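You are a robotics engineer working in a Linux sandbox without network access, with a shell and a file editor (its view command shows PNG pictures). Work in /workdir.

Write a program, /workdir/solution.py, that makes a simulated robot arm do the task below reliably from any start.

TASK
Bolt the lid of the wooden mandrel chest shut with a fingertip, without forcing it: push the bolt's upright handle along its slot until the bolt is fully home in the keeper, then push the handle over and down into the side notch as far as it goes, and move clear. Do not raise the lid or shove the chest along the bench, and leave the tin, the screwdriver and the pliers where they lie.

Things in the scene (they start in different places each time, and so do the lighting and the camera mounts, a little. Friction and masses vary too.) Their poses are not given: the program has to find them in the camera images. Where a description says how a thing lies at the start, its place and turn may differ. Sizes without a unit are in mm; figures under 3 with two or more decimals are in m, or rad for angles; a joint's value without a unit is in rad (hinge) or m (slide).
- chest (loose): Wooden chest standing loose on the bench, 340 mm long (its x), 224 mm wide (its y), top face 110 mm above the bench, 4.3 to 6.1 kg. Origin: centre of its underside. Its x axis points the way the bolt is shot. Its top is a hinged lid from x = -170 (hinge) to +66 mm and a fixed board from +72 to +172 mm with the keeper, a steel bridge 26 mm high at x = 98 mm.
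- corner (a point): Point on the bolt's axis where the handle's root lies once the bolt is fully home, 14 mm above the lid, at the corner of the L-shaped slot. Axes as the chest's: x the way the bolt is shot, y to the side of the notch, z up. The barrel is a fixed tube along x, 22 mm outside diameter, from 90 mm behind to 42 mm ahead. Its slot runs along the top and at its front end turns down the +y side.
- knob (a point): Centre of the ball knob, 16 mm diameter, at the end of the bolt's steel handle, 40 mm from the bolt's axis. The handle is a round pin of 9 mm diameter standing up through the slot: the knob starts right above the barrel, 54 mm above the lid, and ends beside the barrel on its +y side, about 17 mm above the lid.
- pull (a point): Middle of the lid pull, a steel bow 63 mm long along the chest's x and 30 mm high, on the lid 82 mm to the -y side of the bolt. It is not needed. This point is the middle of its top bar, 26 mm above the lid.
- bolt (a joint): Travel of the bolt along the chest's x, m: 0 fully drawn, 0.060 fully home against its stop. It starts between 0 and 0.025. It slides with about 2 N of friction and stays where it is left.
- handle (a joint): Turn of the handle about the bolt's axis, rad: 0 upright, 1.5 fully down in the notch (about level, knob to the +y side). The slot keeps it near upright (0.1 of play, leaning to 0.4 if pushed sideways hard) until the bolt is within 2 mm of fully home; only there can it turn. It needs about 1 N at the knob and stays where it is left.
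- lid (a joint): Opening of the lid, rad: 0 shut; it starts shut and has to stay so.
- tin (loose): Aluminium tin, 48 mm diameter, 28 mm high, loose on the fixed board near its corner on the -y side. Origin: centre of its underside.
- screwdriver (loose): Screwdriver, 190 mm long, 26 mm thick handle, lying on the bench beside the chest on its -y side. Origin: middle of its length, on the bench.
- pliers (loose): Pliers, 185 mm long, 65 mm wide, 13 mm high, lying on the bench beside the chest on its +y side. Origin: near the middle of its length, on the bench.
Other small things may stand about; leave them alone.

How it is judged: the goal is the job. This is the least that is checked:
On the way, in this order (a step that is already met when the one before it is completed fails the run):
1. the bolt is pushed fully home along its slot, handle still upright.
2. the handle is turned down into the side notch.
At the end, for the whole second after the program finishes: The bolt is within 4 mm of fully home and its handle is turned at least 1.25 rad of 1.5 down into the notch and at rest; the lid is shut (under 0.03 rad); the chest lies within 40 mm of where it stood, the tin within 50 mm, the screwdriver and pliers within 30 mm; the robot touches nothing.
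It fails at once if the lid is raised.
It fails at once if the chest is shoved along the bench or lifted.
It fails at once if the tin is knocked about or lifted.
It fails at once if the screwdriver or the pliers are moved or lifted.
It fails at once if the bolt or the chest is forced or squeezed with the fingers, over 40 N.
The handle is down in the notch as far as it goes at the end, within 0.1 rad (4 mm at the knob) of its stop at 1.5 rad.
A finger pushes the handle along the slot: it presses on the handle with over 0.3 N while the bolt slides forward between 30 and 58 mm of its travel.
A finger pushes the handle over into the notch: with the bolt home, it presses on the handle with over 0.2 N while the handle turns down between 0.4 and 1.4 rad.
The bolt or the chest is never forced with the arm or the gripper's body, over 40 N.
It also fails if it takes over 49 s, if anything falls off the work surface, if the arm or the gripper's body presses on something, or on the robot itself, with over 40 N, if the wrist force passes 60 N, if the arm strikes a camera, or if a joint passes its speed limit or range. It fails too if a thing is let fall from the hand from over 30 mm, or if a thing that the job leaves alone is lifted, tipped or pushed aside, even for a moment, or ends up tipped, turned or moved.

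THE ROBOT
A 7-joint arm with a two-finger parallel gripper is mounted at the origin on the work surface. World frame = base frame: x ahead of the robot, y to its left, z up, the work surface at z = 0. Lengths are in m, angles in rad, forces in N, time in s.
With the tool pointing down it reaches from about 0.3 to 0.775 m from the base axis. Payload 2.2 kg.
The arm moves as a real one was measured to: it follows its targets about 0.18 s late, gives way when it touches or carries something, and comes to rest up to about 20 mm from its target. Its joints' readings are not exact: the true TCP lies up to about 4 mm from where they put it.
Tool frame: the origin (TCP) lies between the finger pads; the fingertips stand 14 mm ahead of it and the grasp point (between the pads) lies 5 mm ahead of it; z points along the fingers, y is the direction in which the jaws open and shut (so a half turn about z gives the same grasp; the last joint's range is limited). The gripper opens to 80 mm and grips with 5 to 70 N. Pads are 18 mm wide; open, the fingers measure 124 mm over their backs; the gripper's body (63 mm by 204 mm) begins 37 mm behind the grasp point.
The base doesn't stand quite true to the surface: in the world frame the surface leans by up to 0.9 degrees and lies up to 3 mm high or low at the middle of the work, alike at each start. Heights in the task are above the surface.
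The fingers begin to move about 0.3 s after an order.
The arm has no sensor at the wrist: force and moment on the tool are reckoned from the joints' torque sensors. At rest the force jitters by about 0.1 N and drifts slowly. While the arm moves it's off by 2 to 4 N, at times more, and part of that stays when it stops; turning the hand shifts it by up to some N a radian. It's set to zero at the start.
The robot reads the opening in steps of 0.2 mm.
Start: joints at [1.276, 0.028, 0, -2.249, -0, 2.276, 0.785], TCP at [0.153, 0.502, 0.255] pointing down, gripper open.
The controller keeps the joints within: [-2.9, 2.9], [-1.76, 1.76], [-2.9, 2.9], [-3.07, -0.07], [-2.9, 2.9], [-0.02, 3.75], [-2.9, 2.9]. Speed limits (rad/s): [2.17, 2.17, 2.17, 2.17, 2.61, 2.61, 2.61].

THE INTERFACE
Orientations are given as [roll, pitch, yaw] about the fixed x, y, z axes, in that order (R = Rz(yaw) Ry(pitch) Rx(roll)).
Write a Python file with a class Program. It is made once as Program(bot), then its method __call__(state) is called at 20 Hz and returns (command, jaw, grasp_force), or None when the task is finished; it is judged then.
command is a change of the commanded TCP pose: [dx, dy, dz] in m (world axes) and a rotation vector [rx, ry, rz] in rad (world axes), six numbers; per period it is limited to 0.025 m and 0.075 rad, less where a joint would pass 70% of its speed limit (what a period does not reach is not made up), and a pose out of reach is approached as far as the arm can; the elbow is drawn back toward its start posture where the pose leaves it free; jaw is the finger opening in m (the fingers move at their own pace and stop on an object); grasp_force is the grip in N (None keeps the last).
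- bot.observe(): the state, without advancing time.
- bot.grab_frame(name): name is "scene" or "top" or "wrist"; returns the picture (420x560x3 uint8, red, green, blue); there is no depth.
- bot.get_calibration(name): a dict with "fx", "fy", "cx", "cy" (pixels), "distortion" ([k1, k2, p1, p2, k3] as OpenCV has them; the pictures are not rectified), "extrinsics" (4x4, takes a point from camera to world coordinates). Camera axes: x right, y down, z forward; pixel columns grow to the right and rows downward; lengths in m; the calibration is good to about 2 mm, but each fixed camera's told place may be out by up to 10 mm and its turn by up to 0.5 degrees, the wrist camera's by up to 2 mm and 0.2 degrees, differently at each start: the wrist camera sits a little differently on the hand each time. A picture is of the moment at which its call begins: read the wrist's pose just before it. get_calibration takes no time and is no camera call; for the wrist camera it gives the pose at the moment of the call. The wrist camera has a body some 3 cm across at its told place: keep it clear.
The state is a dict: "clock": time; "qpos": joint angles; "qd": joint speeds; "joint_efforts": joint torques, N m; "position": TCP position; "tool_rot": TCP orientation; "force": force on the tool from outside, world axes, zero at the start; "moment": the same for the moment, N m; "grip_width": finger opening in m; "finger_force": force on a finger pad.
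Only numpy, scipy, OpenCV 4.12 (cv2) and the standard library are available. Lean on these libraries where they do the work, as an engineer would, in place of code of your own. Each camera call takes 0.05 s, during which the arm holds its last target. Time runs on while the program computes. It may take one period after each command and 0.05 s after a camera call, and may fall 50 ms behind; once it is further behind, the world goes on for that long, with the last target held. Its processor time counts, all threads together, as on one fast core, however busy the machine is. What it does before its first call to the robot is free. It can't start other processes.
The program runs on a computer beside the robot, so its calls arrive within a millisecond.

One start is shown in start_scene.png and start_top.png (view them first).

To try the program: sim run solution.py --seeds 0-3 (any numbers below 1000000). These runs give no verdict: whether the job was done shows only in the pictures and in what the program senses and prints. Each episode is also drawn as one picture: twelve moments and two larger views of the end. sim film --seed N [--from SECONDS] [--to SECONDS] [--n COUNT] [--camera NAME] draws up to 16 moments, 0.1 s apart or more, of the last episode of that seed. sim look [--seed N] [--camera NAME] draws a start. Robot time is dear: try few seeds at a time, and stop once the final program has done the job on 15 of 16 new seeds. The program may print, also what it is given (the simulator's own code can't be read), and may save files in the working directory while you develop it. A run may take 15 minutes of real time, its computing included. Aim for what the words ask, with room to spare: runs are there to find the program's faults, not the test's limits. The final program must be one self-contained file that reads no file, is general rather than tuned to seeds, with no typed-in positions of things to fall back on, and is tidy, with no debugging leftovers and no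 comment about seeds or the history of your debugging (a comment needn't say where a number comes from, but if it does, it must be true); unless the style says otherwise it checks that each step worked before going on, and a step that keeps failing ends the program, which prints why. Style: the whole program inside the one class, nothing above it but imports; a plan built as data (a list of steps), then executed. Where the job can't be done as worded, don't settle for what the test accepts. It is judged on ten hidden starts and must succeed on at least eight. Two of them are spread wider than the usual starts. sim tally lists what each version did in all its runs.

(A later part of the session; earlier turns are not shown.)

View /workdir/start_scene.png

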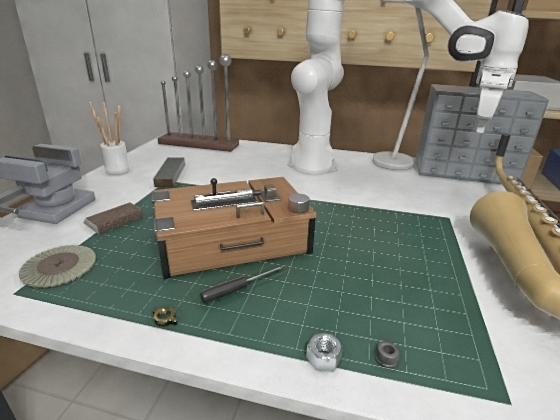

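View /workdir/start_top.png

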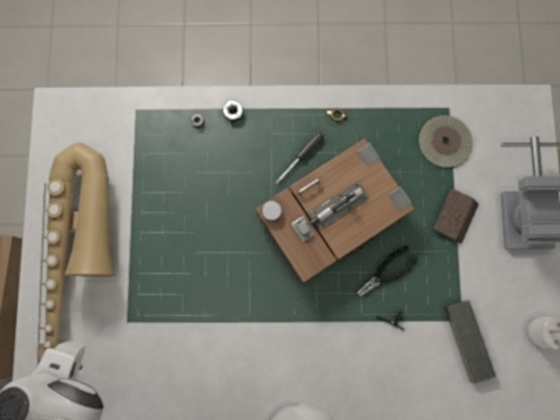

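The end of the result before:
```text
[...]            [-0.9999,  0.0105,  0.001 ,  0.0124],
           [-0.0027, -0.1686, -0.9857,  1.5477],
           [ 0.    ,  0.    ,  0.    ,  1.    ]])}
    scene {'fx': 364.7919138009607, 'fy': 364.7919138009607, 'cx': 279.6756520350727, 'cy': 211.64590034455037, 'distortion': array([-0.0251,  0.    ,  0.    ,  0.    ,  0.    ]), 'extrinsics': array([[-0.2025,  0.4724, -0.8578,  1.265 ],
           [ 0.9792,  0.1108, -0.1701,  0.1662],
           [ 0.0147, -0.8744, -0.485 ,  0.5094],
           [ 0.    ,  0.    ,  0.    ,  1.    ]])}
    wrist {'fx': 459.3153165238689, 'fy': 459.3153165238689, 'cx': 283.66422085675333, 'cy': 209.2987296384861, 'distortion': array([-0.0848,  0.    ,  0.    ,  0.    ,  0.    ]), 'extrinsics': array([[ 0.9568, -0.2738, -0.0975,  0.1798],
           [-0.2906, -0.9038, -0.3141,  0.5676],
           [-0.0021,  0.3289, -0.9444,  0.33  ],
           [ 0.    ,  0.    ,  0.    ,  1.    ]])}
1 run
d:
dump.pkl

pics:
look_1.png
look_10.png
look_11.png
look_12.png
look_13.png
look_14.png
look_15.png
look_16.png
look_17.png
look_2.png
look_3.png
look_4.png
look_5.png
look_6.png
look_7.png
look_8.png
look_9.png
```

```bash
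cd /workdir; cat > t1.py <<'E'
import cv2,numpy as np,pickle,time
st,o=pickle.load(open('d/dump.pkl','rb'))
cal=o['top'][1]
def project(cal,P):
    T=np.linalg.inv(cal['extrinsics']); p=P@T[:3,:3].T+T[:3,3]
    x=p[...,:2]/p[...,2:]; r2=(x**2).sum(-1,keepdims=True)
    return x*(1+cal['distortion'][0]*r2)*[cal['fx'],cal['fy']]+[cal['cx'],cal['cy']]
X,Y=np.meshgrid(np.arange(0.1,1,.002),np.arange(-.6,.6,.002))
uv=project(cal,np.dstack([X,Y,X*0+.11])).astype(np.float32)
out=[]
for i in range(6,18):
    im=cv2.imread(f'pics/look_{i}.png')[...,::-1].astype(np.float32)
    r=cv2.remap(im,uv,None,cv2.INTER_LINEAR)
    w=(r[...,0]-r[...,1])/(r.sum(2)+20)
    out.append(np.clip(w*255/.2+40,0,255))
cv2.imwrite('m.png',np.vstack([np.hstack(out[i*4:i*4+4]) for i in range(3)]))
E
python3 t1.py
```

View /workdir/m.png

```text
[ WARN:0@0.214] global loadsave.cpp:1063 imwrite_ Unsupported depth image for selected encoder is fallbacked to CV_8U.
```

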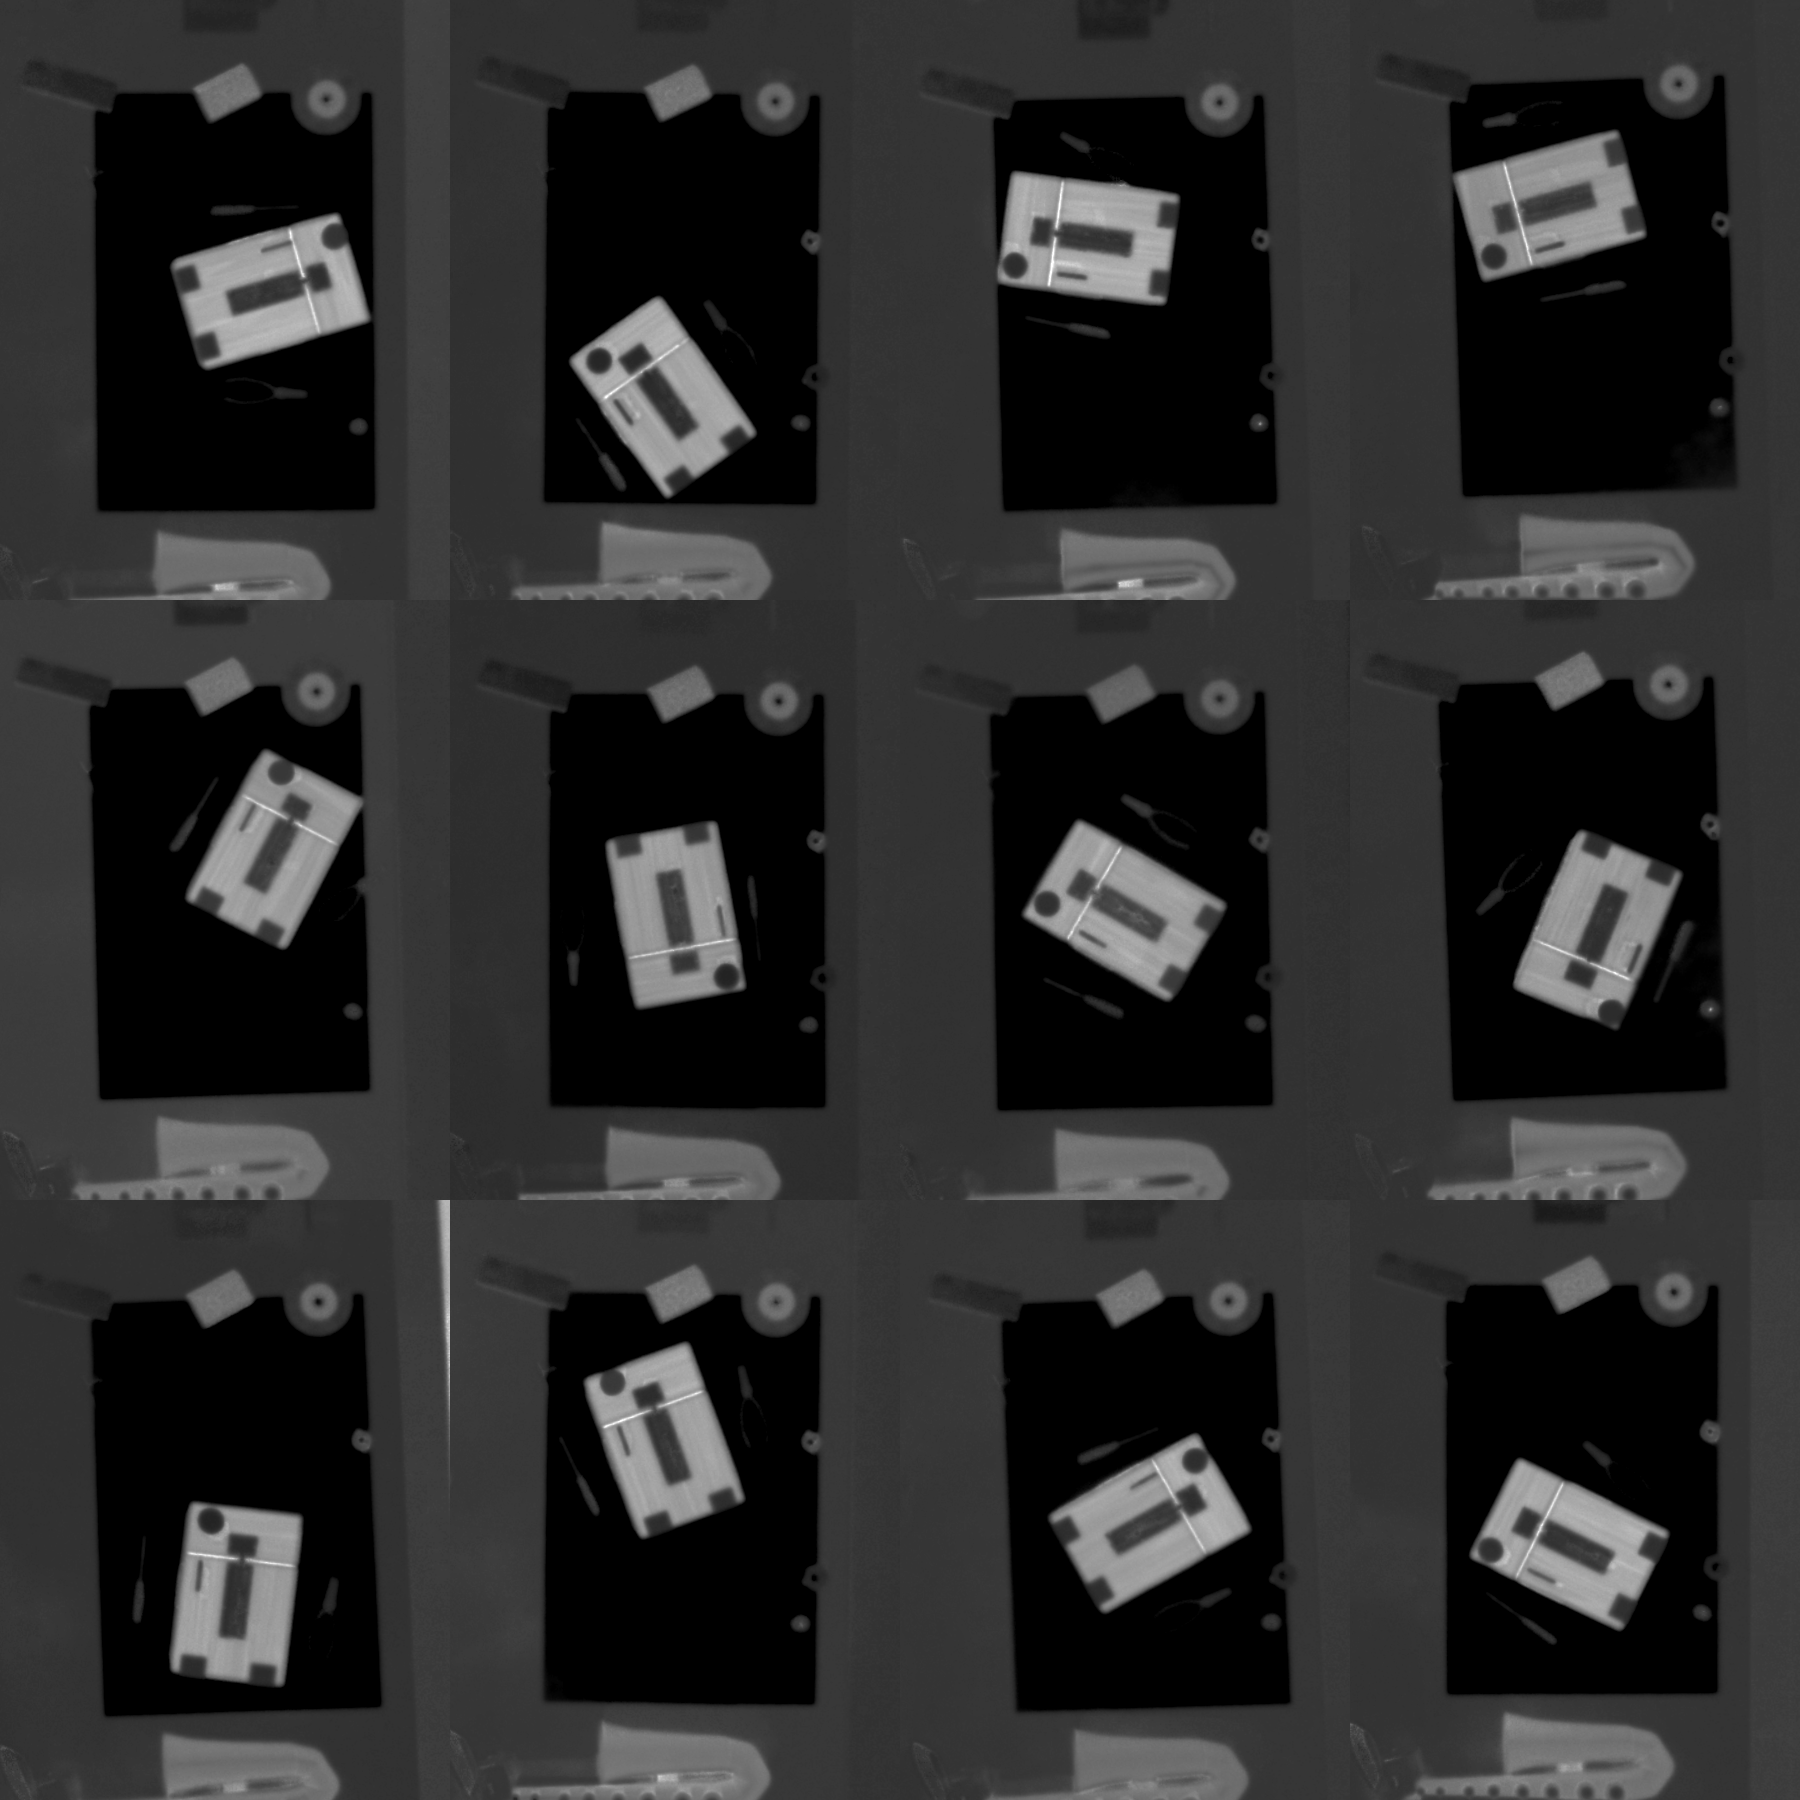

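```bash
cd /workdir; cat > ex.py <<'E'
import numpy as np, pickle, cv2, time
from scipy.spatial.transform import Rotation as Ro
def project(cal,P):
    T=np.linalg.inv(cal['extrinsics']); p=P@T[:3,:3].T+T[:3,3]
    x=p[...,:2]/p[...,2:]; r2=(x**2).sum(-1,keepdims=True)
    return x*(1+cal['distortion'][0]*r2)*[cal['fx'],cal['fy']]+[cal['cx'],cal['cy']]
class Program:
    def __init__(s,bot):
        s.b=bot; s.g=s.run(); s.log=[]; s.pics=[]; s.jaw=0.0
    def __call__(s,st):
        s.st=st
        c=next(s.g,None)
        if c is None:
            pickle.dump((s.log,s.pics,s.chest),open('d/ex_%d.pkl'%(s.chest[2]*100),'wb')); print(s.chest); return None
        s.log.append((st,s.cp.copy(),s.cr.as_rotvec()))
        return c,s.jaw,20
    def coarse(s):
        im=s.b.grab_frame('top').astype(np.float32); cal=s.b.get_calibration('top')
        X,Y=np.meshgrid(np.arange(0.1,1,.003),np.arange(-.6,.6,.003))
        r=cv2.remap(im,project(cal,np.dstack([X,Y,X*0+.11])).astype(np.float32),None,cv2.INTER_LINEAR)
        w=((r[...,0]-r[...,1])/(r.sum(2)+20)>.07).astype(np.uint8)
        c=max(cv2.findContours(w,0,1)[0],key=cv2.contourArea)
        (u,v),(a,b),an=cv2.minAreaRect(c); an=np.radians(an+(90 if b>a else 0))
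        p=np.array([.1+u*.003,-.6+v*.003])
        def sc(an):
            d=np.array([np.cos(an),np.sin(an)]);n=np.array([-d[1],d[0]])
            q=[(p+d*-.15+n*k-[.1,-.6])/.003 for k in(-.075,.075)]
            return sum(int(w[int(k[1]),int(k[0])]) for k in q)
        an=min([an,an+np.pi],key=sc)
        return np.array([*p,an%(2*np.pi)])
    def step(s,p,r):
        d=np.r_[p-s.cp,(r*s.cr.inv()).as_rotvec()]; s.cp=p.copy(); s.cr=r
        return d
    def move(s,p,yaw,T,settle=1.0,ki=0):
        p0,y0=s.p,s.yaw; n=int(T*20)
        for i in range(1,n+1):
            t=i/n; t=t*t*(3-2*t)
            yield s.step(p0+(p-p0)*t+s.I,s.Ir*Ro.from_euler('xyz',[np.pi,0,y0+(yaw-y0)*t]))
        s.p,s.yaw=p,yaw
        R=Ro.from_euler('xyz',[np.pi,0,yaw])
        for i in range(int(settle*20)):
            if i>5:
                s.I=s.I+ki*(p-s.st['position'])
                s.Ir=Ro.from_rotvec(ki*(R*Ro.from_euler('xyz',s.st['tool_rot']).inv()).as_rotvec())*s.Ir
            yield s.step(p+s.I,s.Ir*R)
    def pic(s):
        st=s.b.observe(); cal=s.b.get_calibration('wrist'); s.pics.append((s.b.grab_frame('wrist'),cal,st))
    def run(s):
        s.chest=x,y,a=s.coarse()
        s.p=s.st['position'].copy(); s.yaw=s.st['tool_rot'][2]; s.cp=s.p.copy(); s.cr=Ro.from_euler('xyz',[np.pi,0,s.yaw]); s.I=np.zeros(3); s.Ir=Ro.identity()
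        az=np.arctan2(y,x); yaw=az+.785+((a-az-.785+np.pi)%(2*np.pi)-np.pi)
        if abs(yaw-az-.785)>2.5: yaw-=np.sign(yaw-az-.785)*np.pi
        W=lambda u,v,z:np.array([x+u*np.cos(a)-v*np.sin(a),y+u*np.sin(a)+v*np.cos(a),z])
        yield from s.move(s.p+[0,0,.07],s.yaw,.6,0)
        yield from s.move(W(0,0,.34),yaw,3.5,1.0); s.pic()
        yield from s.move(W(0,0,.27),yaw,1,1.5,.1); s.pic()
        yield from s.move(W(-.03,0,.22),yaw,1,1.5,.1); s.pic()
        yield from s.move(W(-.07,0,.205),yaw,1,1.5,.1); s.pic()
        yield from s.move(W(0.01,0,.205),yaw,4,1); s.pic()
        yield from s.move(W(0.01,.04,.205),yaw,2,1); s.pic()
E
sim run ex.py --seeds 0-2; ls d
```

```text
seed 0: ran (22.25 s)
  peaks (forces smoothed over 0.04 s; joint_speed as a share of its limit): {'wrist_N': 1.24, 'joint_speed': 0.24}
  printed:
    [ 0.64050922 -0.02130267  5.99172856]
seed 1: ran (22.25 s)
  peaks (forces smoothed over 0.04 s; joint_speed as a share of its limit): {'wrist_N': 1.23, 'joint_speed': 0.16}
  printed:
    [0.51389536 0.21761069 4.09676913]
seed 2: ran (22.25 s)
  peaks (forces smoothed over 0.04 s; joint_speed as a share of its limit): {'wrist_N': 1.25, 'joint_speed': 0.26}
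  printed:
    [ 0.48360983 -0.1302139   3.29424198]
seed 0 drawn, picture: /workdir/pics/film_4_0.png
seed 1 drawn, picture: /workdir/pics/film_4_1.png
seed 2 drawn, picture: /workdir/pics/film_4_2.png
3 run
dump.pkl
ex_329.pkl
ex_409.pkl
ex_599.pkl
```

```bash
cd /workdir; cat > t2.py <<'E'
import pickle,glob,cv2,numpy as np
np.set_printoptions(precision=1,suppress=True,linewidth=200)
rows=[]
for f in sorted(glob.glob('d/ex_*')):
    log,pics,ch=pickle.load(open(f,'rb'))
    rows.append(np.hstack([pics[i][0][...,::-1] for i in (0,1,3)]))
cv2.imwrite('m.png',np.vstack(rows))
for st,cp,cr in log[::5]:
    print('%.2f'%st['clock'],cp*1e3,(st['position']-cp)*1e3,st['force'],np.degrees(st['tool_rot']),st['grip_width'])
E
python3 t2.py; python3 -c "import matplotlib"
```

View /workdir/m.png

View /workdir/pics/film_4_0.png

```text
0.00 [152.4 501.8 253.4] [ 0.   0.  -1.4] [0. 0. 0.] [-180.     0.3   73.1] 0.08058499999999999
0.30 [152.4 501.8 287.1] [  0.1   0.2 -34.7] [-0.3 -0.8 -0.6] [-180.     0.3   73.1] 0.08058499999999999
0.55 [152.4 501.8 320.7] [  0.9   3.  -44. ] [-0.7 -0.7 -2.8] [-180.    -0.    73.1] 0.064695
0.80 [157.  496.9 322.2] [-3.8  7.6 -7.8] [-0.3  1.5 -1.2] [180.   -0.6  73.1] 0.039952
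1.05 [174.5 478.1 322.9] [-17.2  23.4  -4.8] [-0.8  1.7 -0.7] [-180.    -0.5   72.6] 0.014754999999999999
1.30 [203.1 447.4 323.9] [-23.9  39.9  -7.7] [-1.1  1.   0.8] [-179.9   -0.1   69.7] 0.000454
1.55 [240.7 407.1 325.3] [-29.8  49.3  -7.5] [-0.7  1.5 -0.7] [-179.6    0.    64.3] 0.000454
1.80 [285.2 359.5 326.9] [-34.6  54.8  -6.6] [ 1.4  0.7 -1.8] [-179.4    0.    57.3] 0.000454
2.05 [334.3 306.9 328.7] [-37.6  57.3  -6.5] [ 2.3  1.2 -2.1] [-179.5    0.    49. ] 0.000454
2.30 [386.  251.5 330.6] [-39.6  57.4  -6.4] [ 0.7  1.1 -0.8] [-179.5   -0.1   40. ] 0.000454
2.55 [438.1 195.6 332.6] [-45.6  52.9  -8.6] [ 4.2 -2.  -1.2] [-179.3   -0.1   30.6] 0.000454
2.80 [488.5 141.6 334.4] [-51.6  47.5  -4.2] [ 3.8 -3.4 -1. ] [-178.9   -0.8   21.1] 0.000454
3.05 [535.1  91.7 336.1] [-49.9  41.8  -3.2] [ 7.1 -3.4 -1.7] [-179.8   -1.3   12.2] 0.000454
3.30 [575.7  48.2 337.6] [-45.5  36.6  -3.8] [ 4.3 -5.  -0.7] [-179.9   -1.2    3.7] 0.000454
3.55 [608.1  13.4 338.8] [-38.4  29.3  -3.8] [ 3.1 -4.7 -0.9] [180.   -1.1  -3.7] 0.000454
3.80 [630.4 -10.4 339.6] [-28.7  19.3  -3.9] [ 4.6 -7.7 -1.1] [179.8  -1.   -9.6] 0.000454
4.05 [640.2 -21.  340. ] [-16.1   6.5  -4.1] [ 3.9 -6.2 -0.6] [179.5  -0.9 -13.6] 0.000454
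4.30 [640.5 -21.3 340. ] [-5.4 -1.6 -4.6] [ 5.5 -7.3 -1.1] [179.4  -0.8 -15.2] 0.000454
4.55 [640.5 -21.3 340. ] [-3.3  0.2 -4.5] [ 5.  -8.5 -1.1] [179.7  -0.7 -15.5] 0.000454
4.80 [640.5 -21.3 340. ] [-2.6  1.3 -4.8] [ 4.6 -8.8 -1.2] [-179.8   -0.6  -15.6] 0.000454
5.05 [640.5 -21.3 340. ] [-2.2  1.9 -5.3] [ 4.5 -9.1 -1.2] [-179.5   -0.5  -15.7] 0.000454
5.35 [640.5 -21.3 332.7] [-1.8  2.5  1.6] [ 4.2 -9.3 -0.7] [-179.2   -0.4  -15.8] 0.000454
5.60 [640.5 -21.3 310.2] [-1.8  2.7 20.3] [ 4.6 -8.8  0.5] [-179.3   -0.1  -15.8] 0.000454
5.85 [640.5 -21.3 285.1] [-0.7  2.3 24.6] [ 5.7 -7.7 -0.2] [-179.5    0.5  -15.8] 0.000454
6.10 [640.5 -21.3 270.5] [ 0.1  2.2 11.9] [ 5.7 -7.1 -1.4] [-179.6    0.6  -15.8] 0.000454
6.35 [640.5 -21.3 270. ] [-0.2  2.2 -1.5] [ 6.7 -7.8 -1.1] [-179.7    0.7  -15.8] 0.000454
6.60 [640.5 -22.  270.7] [-0.1  2.8 -2.9] [ 6.6 -8.  -0.4] [-179.7    0.7  -15.9] 0.000454
6.85 [640.4 -22.8 271.8] [ 0.8  2.8 -4. ] [ 5.9 -7.2 -1.3] [-179.8    0.5  -16.1] 0.000454
7.10 [639.8 -23.2 272.9] [ 2.2  2.4 -5. ] [ 5.1 -6.8 -1.3] [-180.     0.2  -16.5] 0.000454
7.35 [638.9 -23.3 273.9] [ 3.5  2.  -6.1] [ 5.4 -6.8 -1.4] [180.    0.1 -16.6] 0.000454
7.60 [637.9 -23.3 274.9] [ 4.6  1.9 -6.7] [ 5.9 -6.8 -1.8] [180.    0.1 -16.7] 0.000454
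7.90 [634.7 -22.4 269.9] [ 7.9  1.  -0. ] [ 6.6 -6.8 -2.3] [-180.    -0.1  -16.7] 0.000454
8.15 [625.5 -19.6 253.8] [14.2 -0.9 10.4] [ 7.6 -7.3 -0.1] [-180.    -0.1  -16.7] 0.000454
8.40 [615.2 -16.5 235.9] [16.3 -1.2 10.9] [ 5.5 -8.6  1.2] [180.   -0.  -16.8] 0.000454
8.65 [609.2 -14.7 225.4] [12.1  0.3  2.7] [ 6.  -9.1  0.6] [180.    0.  -16.8] 0.000454
8.90 [609.  -14.6 225.1] [ 5.6  2.  -6.5] [ 6.2 -8.6 -0. ] [180.    0.1 -16.8] 0.000454
9.15 [608.4 -14.7 225.4] [ 5.1  2.  -6.1] [ 5.9 -9.  -0.4] [-180.     0.   -16.8] 0.000454
9.40 [607.7 -14.6 225.4] [ 5.3  1.9 -5.4] [ 6.1 -9.  -0.5] [-180.     0.   -16.7] 0.000454
9.65 [607.3 -14.6 225.4] [ 4.8  2.  -5.4] [ 6.  -9.4 -0.5] [-180.     0.   -16.7] 0.000454
9.90 [607.3 -14.6 225.4] [ 4.5  2.  -5.4] [ 6.2 -9.6 -0.3] [-180.     0.   -16.7] 0.000454
10.15 [607.3 -14.7 225.4] [ 4.4  2.  -5.4] [ 6.2 -9.7 -0.2] [-180.     0.   -16.7] 0.000454
10.45 [603.3 -13.5 223.9] [ 8.3  0.8 -3.9] [ 6.3 -9.6 -0.2] [-180.     0.   -16.7] 0.000454
10.70 [591.   -9.8 219. ] [17.  -1.6 -1.3] [ 7.1 -9.8  0.9] [-180.     0.   -16.7] 0.000454
10.95 [577.3  -5.7 213.7] [19.5 -2.2 -1.3] [ 6.7 -9.   0.2] [-180.     0.1  -16.7] 0.000454
11.20 [569.3  -3.3 210.5] [13.8 -0.8 -3.3] [ 5.8 -9.5 -1.6] [-179.9    0.1  -16.8] 0.000454
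11.45 [569.   -3.2 210.4] [ 5.4  1.2 -5.5] [ 5.1 -9.4 -2. ] [-179.9    0.1  -16.8] 0.000454
11.70 [569.1  -3.  210.4] [ 3.9  1.2 -5.2] [ 5.4 -9.2 -2. ] [-179.9    0.1  -16.7] 0.000454
11.95 [569.3  -2.8 210.3] [ 3.8  1.2 -5.1] [ 5.7 -9.2 -2.1] [-179.9    0.1  -16.7] 0.000454
12.20 [569.4  -2.7 210.2] [ 3.8  1.5 -5. ] [ 5.5 -9.4 -2.3] [-180.     0.   -16.7] 0.000454
12.45 [569.6  -2.7 210.1] [ 3.7  1.7 -4.9] [ 5.3 -9.3 -2.2] [-180.    -0.   -16.7] 0.000454
12.70 [569.7  -2.8 210. ] [ 3.6  1.9 -4.7] [ 5.4 -9.2 -2.2] [180.   -0.  -16.7] 0.000454
13.00 [570.2  -3.  209.9] [ 3.   2.1 -4.7] [ 5.5 -9.3 -2.1] [180.   -0.  -16.7] 0.000454
13.25 [572.4  -3.7 209.9] [ 1.   2.7 -4.7] [ 5.3 -9.3 -2.1] [180.   -0.  -16.7] 0.000454
13.50 [575.9  -4.7 209.9] [-2.4  3.4 -4.6] [ 4.7 -8.9 -2. ] [180.   -0.1 -16.7] 0.000454
13.75 [580.6  -6.1 209.9] [-6.9  3.7 -4.5] [ 4.9 -8.7 -2.2] [-180.    -0.1  -16.8] 0.000454
14.00 [586.2  -7.8 209.9] [-11.4   4.1  -3.4] [ 3.9 -7.8 -2. ] [-180.    -0.3  -16.9] 0.000454
14.25 [592.6  -9.7 209.9] [-13.7   4.6  -0.5] [ 3.  -7.8 -1.6] [-179.8   -0.7  -17.1] 0.000454
14.50 [599.4 -11.8 209.9] [-14.1   4.9  -0.6] [ 3.1 -8.7 -0.6] [-179.8   -1.   -17.2] 0.000454
14.75 [606.6 -13.9 209.9] [-13.5   5.1  -1.4] [ 3.2 -9.  -1.7] [-179.7   -1.3  -17.4] 0.000454
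15.00 [613.7 -16.1 209.9] [-12.9   5.3  -1.8] [ 3.6 -8.9 -1.4] [-179.7   -1.6  -17.5] 0.000454
15.25 [620.7 -18.2 209.9] [-12.7   5.4  -1.8] [ 3.4 -9.5 -0.3] [-179.7   -1.6  -17.7] 0.000454
15.50 [627.3 -20.1 209.9] [-12.3   5.4  -1.8] [ 2.9 -9.9 -0.8] [-179.8   -1.6  -17.8] 0.000454
15.75 [633.2 -21.9 209.9] [-11.6   5.4  -1.9] [ 4.9 -9.4 -1. ] [-179.8   -1.6  -18. ] 0.000454
16.00 [638.3 -23.4 209.9] [-10.7   5.2  -2. ] [ 4.  -8.1 -1.1] [-179.8   -1.6  -18.1] 0.000454
16.25 [642.4 -24.7 209.9] [-9.5  4.9 -2. ] [ 3.9 -8.3 -0.5] [-179.9   -1.6  -18.2] 0.000454
16.50 [645.1 -25.5 209.9] [-8.1  4.6 -2.1] [ 4.  -8.  -0.9] [-179.9   -1.6  -18.3] 0.000454
16.75 [646.3 -25.8 209.9] [-6.4  4.1 -2.3] [ 3.6 -7.6 -1.2] [-179.9   -1.6  -18.3] 0.000454
17.00 [646.3 -25.8 209.9] [-5.1  3.8 -2.4] [ 4.1 -8.4 -1.2] [-179.9   -1.6  -18.4] 0.000454
17.25 [646.3 -25.8 209.9] [-4.9  3.8 -2.4] [ 3.9 -8.2 -1.1] [-179.9   -1.6  -18.3] 0.000454
17.50 [646.3 -25.8 209.9] [-4.8  3.8 -2.3] [ 4.  -8.4 -1.2] [-179.9   -1.6  -18.3] 0.000454
17.75 [646.3 -25.8 209.9] [-4.8  3.8 -2.3] [ 4.  -8.4 -1.3] [-179.9   -1.6  -18.3] 0.000454
18.05 [646.6 -24.8 209.9] [-5.2  2.7 -2.3] [ 4.  -8.3 -1.2] [-179.9   -1.6  -18.3] 0.000454
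18.30 [647.8 -20.9 209.9] [-6.1 -0.1 -2.3] [ 4.6 -9.3 -1.4] [-179.9   -1.6  -18.2] 0.000454
18.55 [649.5 -15.  209.9] [-6.8 -2.6 -2.2] [  5.  -10.4  -0.6] [-179.8   -1.6  -18. ] 0.000454
18.80 [651.6  -8.1 209.9] [-7.2 -4.8 -2.2] [  4.6 -10.3  -1.2] [-179.6   -1.5  -17.6] 0.000454
19.05 [653.8  -1.  209.9] [-7.3 -6.2 -2.2] [  6.3 -11.6  -1.4] [-179.5   -1.5  -17.1] 0.000454
19.30 [655.7   5.4 209.9] [-7.1 -5.5 -2.2] [  5.6 -10.1  -1.5] [-179.5   -1.4  -16.7] 0.000454
19.55 [657.1  10.1 209.9] [-6.6 -3.9 -2.3] [ 6.  -9.8 -1.3] [-179.4   -1.4  -16.7] 0.000454
19.80 [657.8  12.4 209.9] [-5.8 -1.7 -2.3] [ 6.1 -9.4 -0.3] [-179.4   -1.4  -16.7] 0.000454
20.05 [657.8  12.5 209.9] [-5.1  0.2 -2.4] [ 5.8 -9.3 -0.2] [-179.4   -1.4  -16.7] 0.000454
20.30 [657.8  12.5 209.9] [-4.9  0.2 -2.4] [ 5.8 -9.2 -0.1] [-179.4   -1.4  -16.7] 0.000454
20.55 [657.8  12.5 209.9] [-4.9  0.2 -2.4] [ 5.9 -9.2 -0.2] [-179.4   -1.4  -16.7] 0.000454
20.80 [657.8  12.5 209.9] [-4.9  0.2 -2.4] [ 6.  -9.2 -0.2] [-179.4   -1.4  -16.7] 0.000454
Traceback (most recent call last):
  File "<string>", line 1, in <module>
    import matplotlib
ModuleNotFoundError: No module named 'matplotlib'
```

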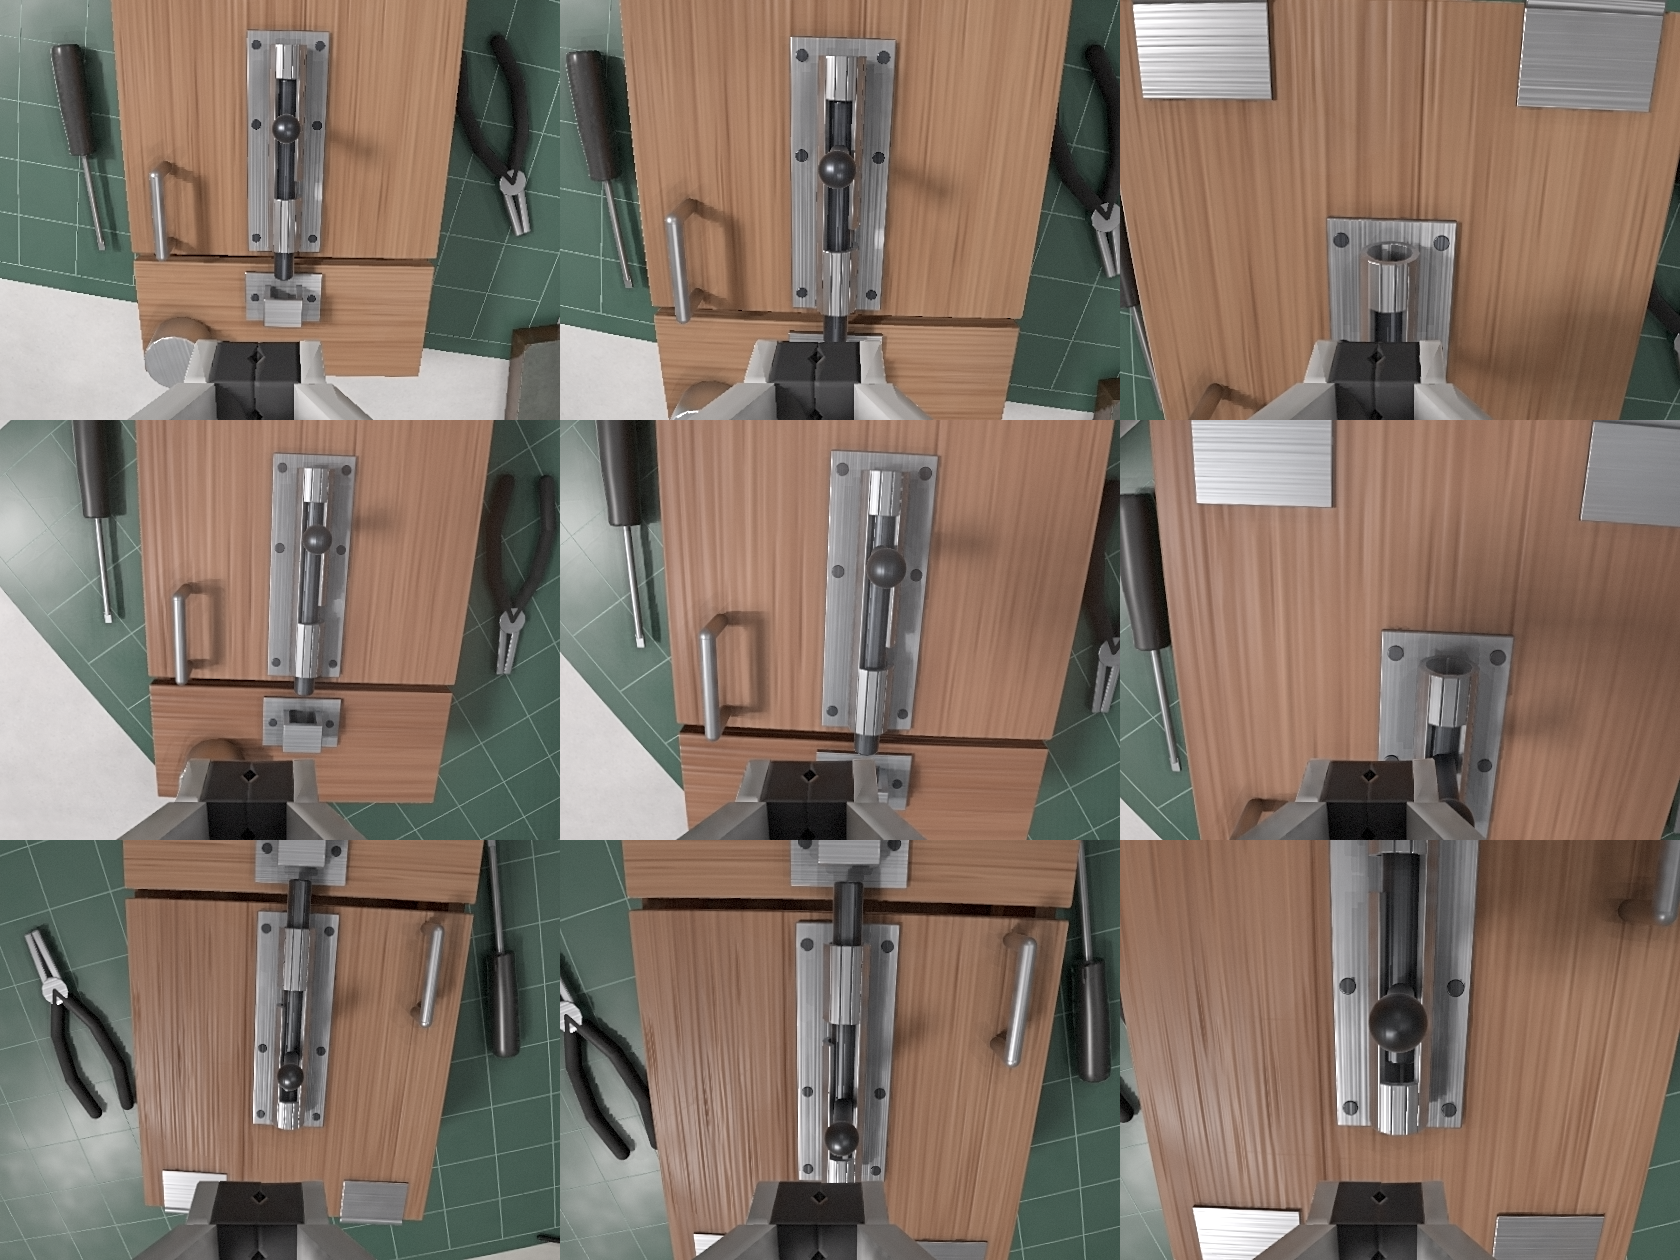

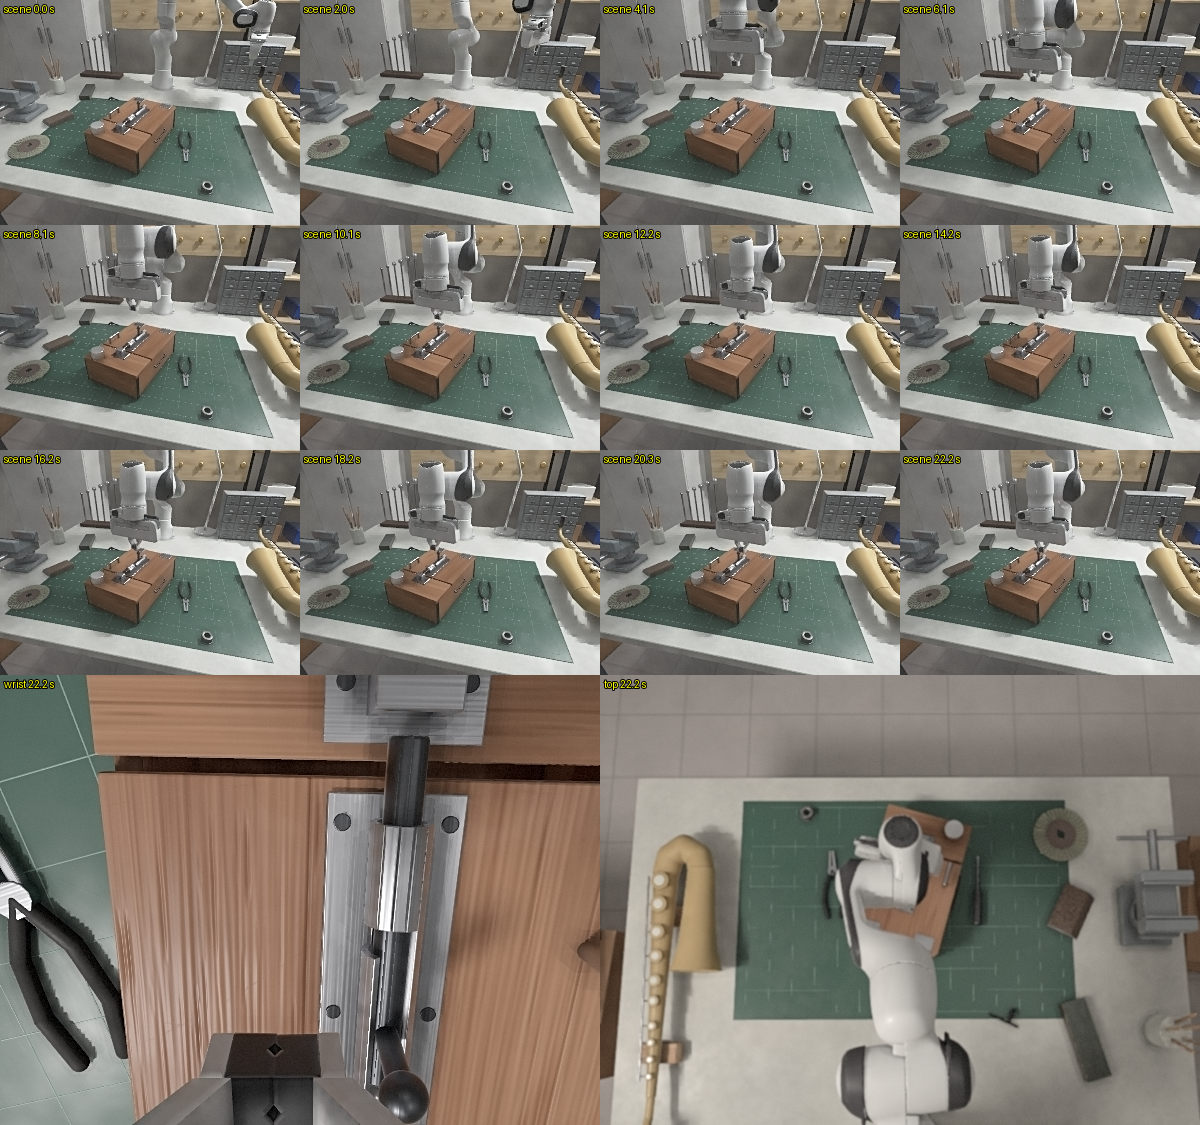

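```bash
cd /workdir; cat > t3.py <<'E'
import pickle,glob,cv2,numpy as np
from ex import project,Ro
np.set_printoptions(precision=2,suppress=True,linewidth=200)
rows=[]
for f in sorted(glob.glob('d/ex_*')):
    log,pics,(x,y,a)=pickle.load(open(f,'rb'))
    for im,cal,st in pics[:6:2]:
        T=np.eye(4);T[:3,:3]=Ro.from_euler('xyz',st['tool_rot']).as_matrix();T[:3,3]=st['position']
        C=np.linalg.inv(T)@cal['extrinsics']
        print(C[:3,3]*1e3,Ro.from_matrix(C[:3,:3]).as_euler('xyz',True),cal['fx'],cal['cx'],cal['cy'], project(cal,st['position']+T[:3,:3]@[.009,0,.014]))
    U,V=np.meshgrid(np.arange(-.18,.18,.0004),np.arange(.125,-.125,-.0004))
    P=np.dstack([x+U*np.cos(a)-V*np.sin(a),y+U*np.sin(a)+V*np.cos(a),U*0+.11])
    rows.append(np.hstack([cv2.remap(im,project(cal,P).astype(np.float32),None,cv2.INTER_CUBIC)[...,::-1] for im,cal,st in pics[:2]]))
cv2.imwrite('m.png',np.vstack(rows))
E
python3 t3.py
```

View /workdir/m.png

```text
[ 70.51   7.08 -78.26] [-18.91  -0.12  90.  ] 459.3153165238689 283.66422085675333 209.2987296384861 [254.38 329.72]
[ 70.51   7.08 -78.27] [-18.91  -0.12  90.  ] 459.3153165238689 283.66422085675333 209.2987296384861 [254.36 329.71]
[ 70.51   7.08 -78.27] [-18.91  -0.12  90.  ] 459.3153165238689 283.66422085675333 209.2987296384861 [254.37 329.71]
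[ 70.51   7.08 -78.27] [-18.91  -0.12  90.  ] 459.3153165238689 283.66422085675333 209.2987296384861 [254.37 329.7 ]
[ 70.51   7.08 -78.27] [-18.91  -0.12  90.  ] 459.3153165238689 283.66422085675333 209.2987296384861 [254.37 329.7 ]
[ 70.51   7.09 -78.27] [-18.91  -0.12  90.  ] 459.3153165238689 283.66422085675333 209.2987296384861 [254.36 329.69]
[ 70.51   7.09 -78.27] [-18.91  -0.12  90.  ] 459.3153165238689 283.66422085675333 209.2987296384861 [254.36 329.7 ]
[ 70.51   7.09 -78.27] [-18.91  -0.12  90.  ] 459.3153165238689 283.66422085675333 209.2987296384861 [254.36 329.7 ]
[ 70.51   7.09 -78.27] [-18.91  -0.12  90.  ] 459.3153165238689 283.66422085675333 209.2987296384861 [254.35 329.7 ]
```

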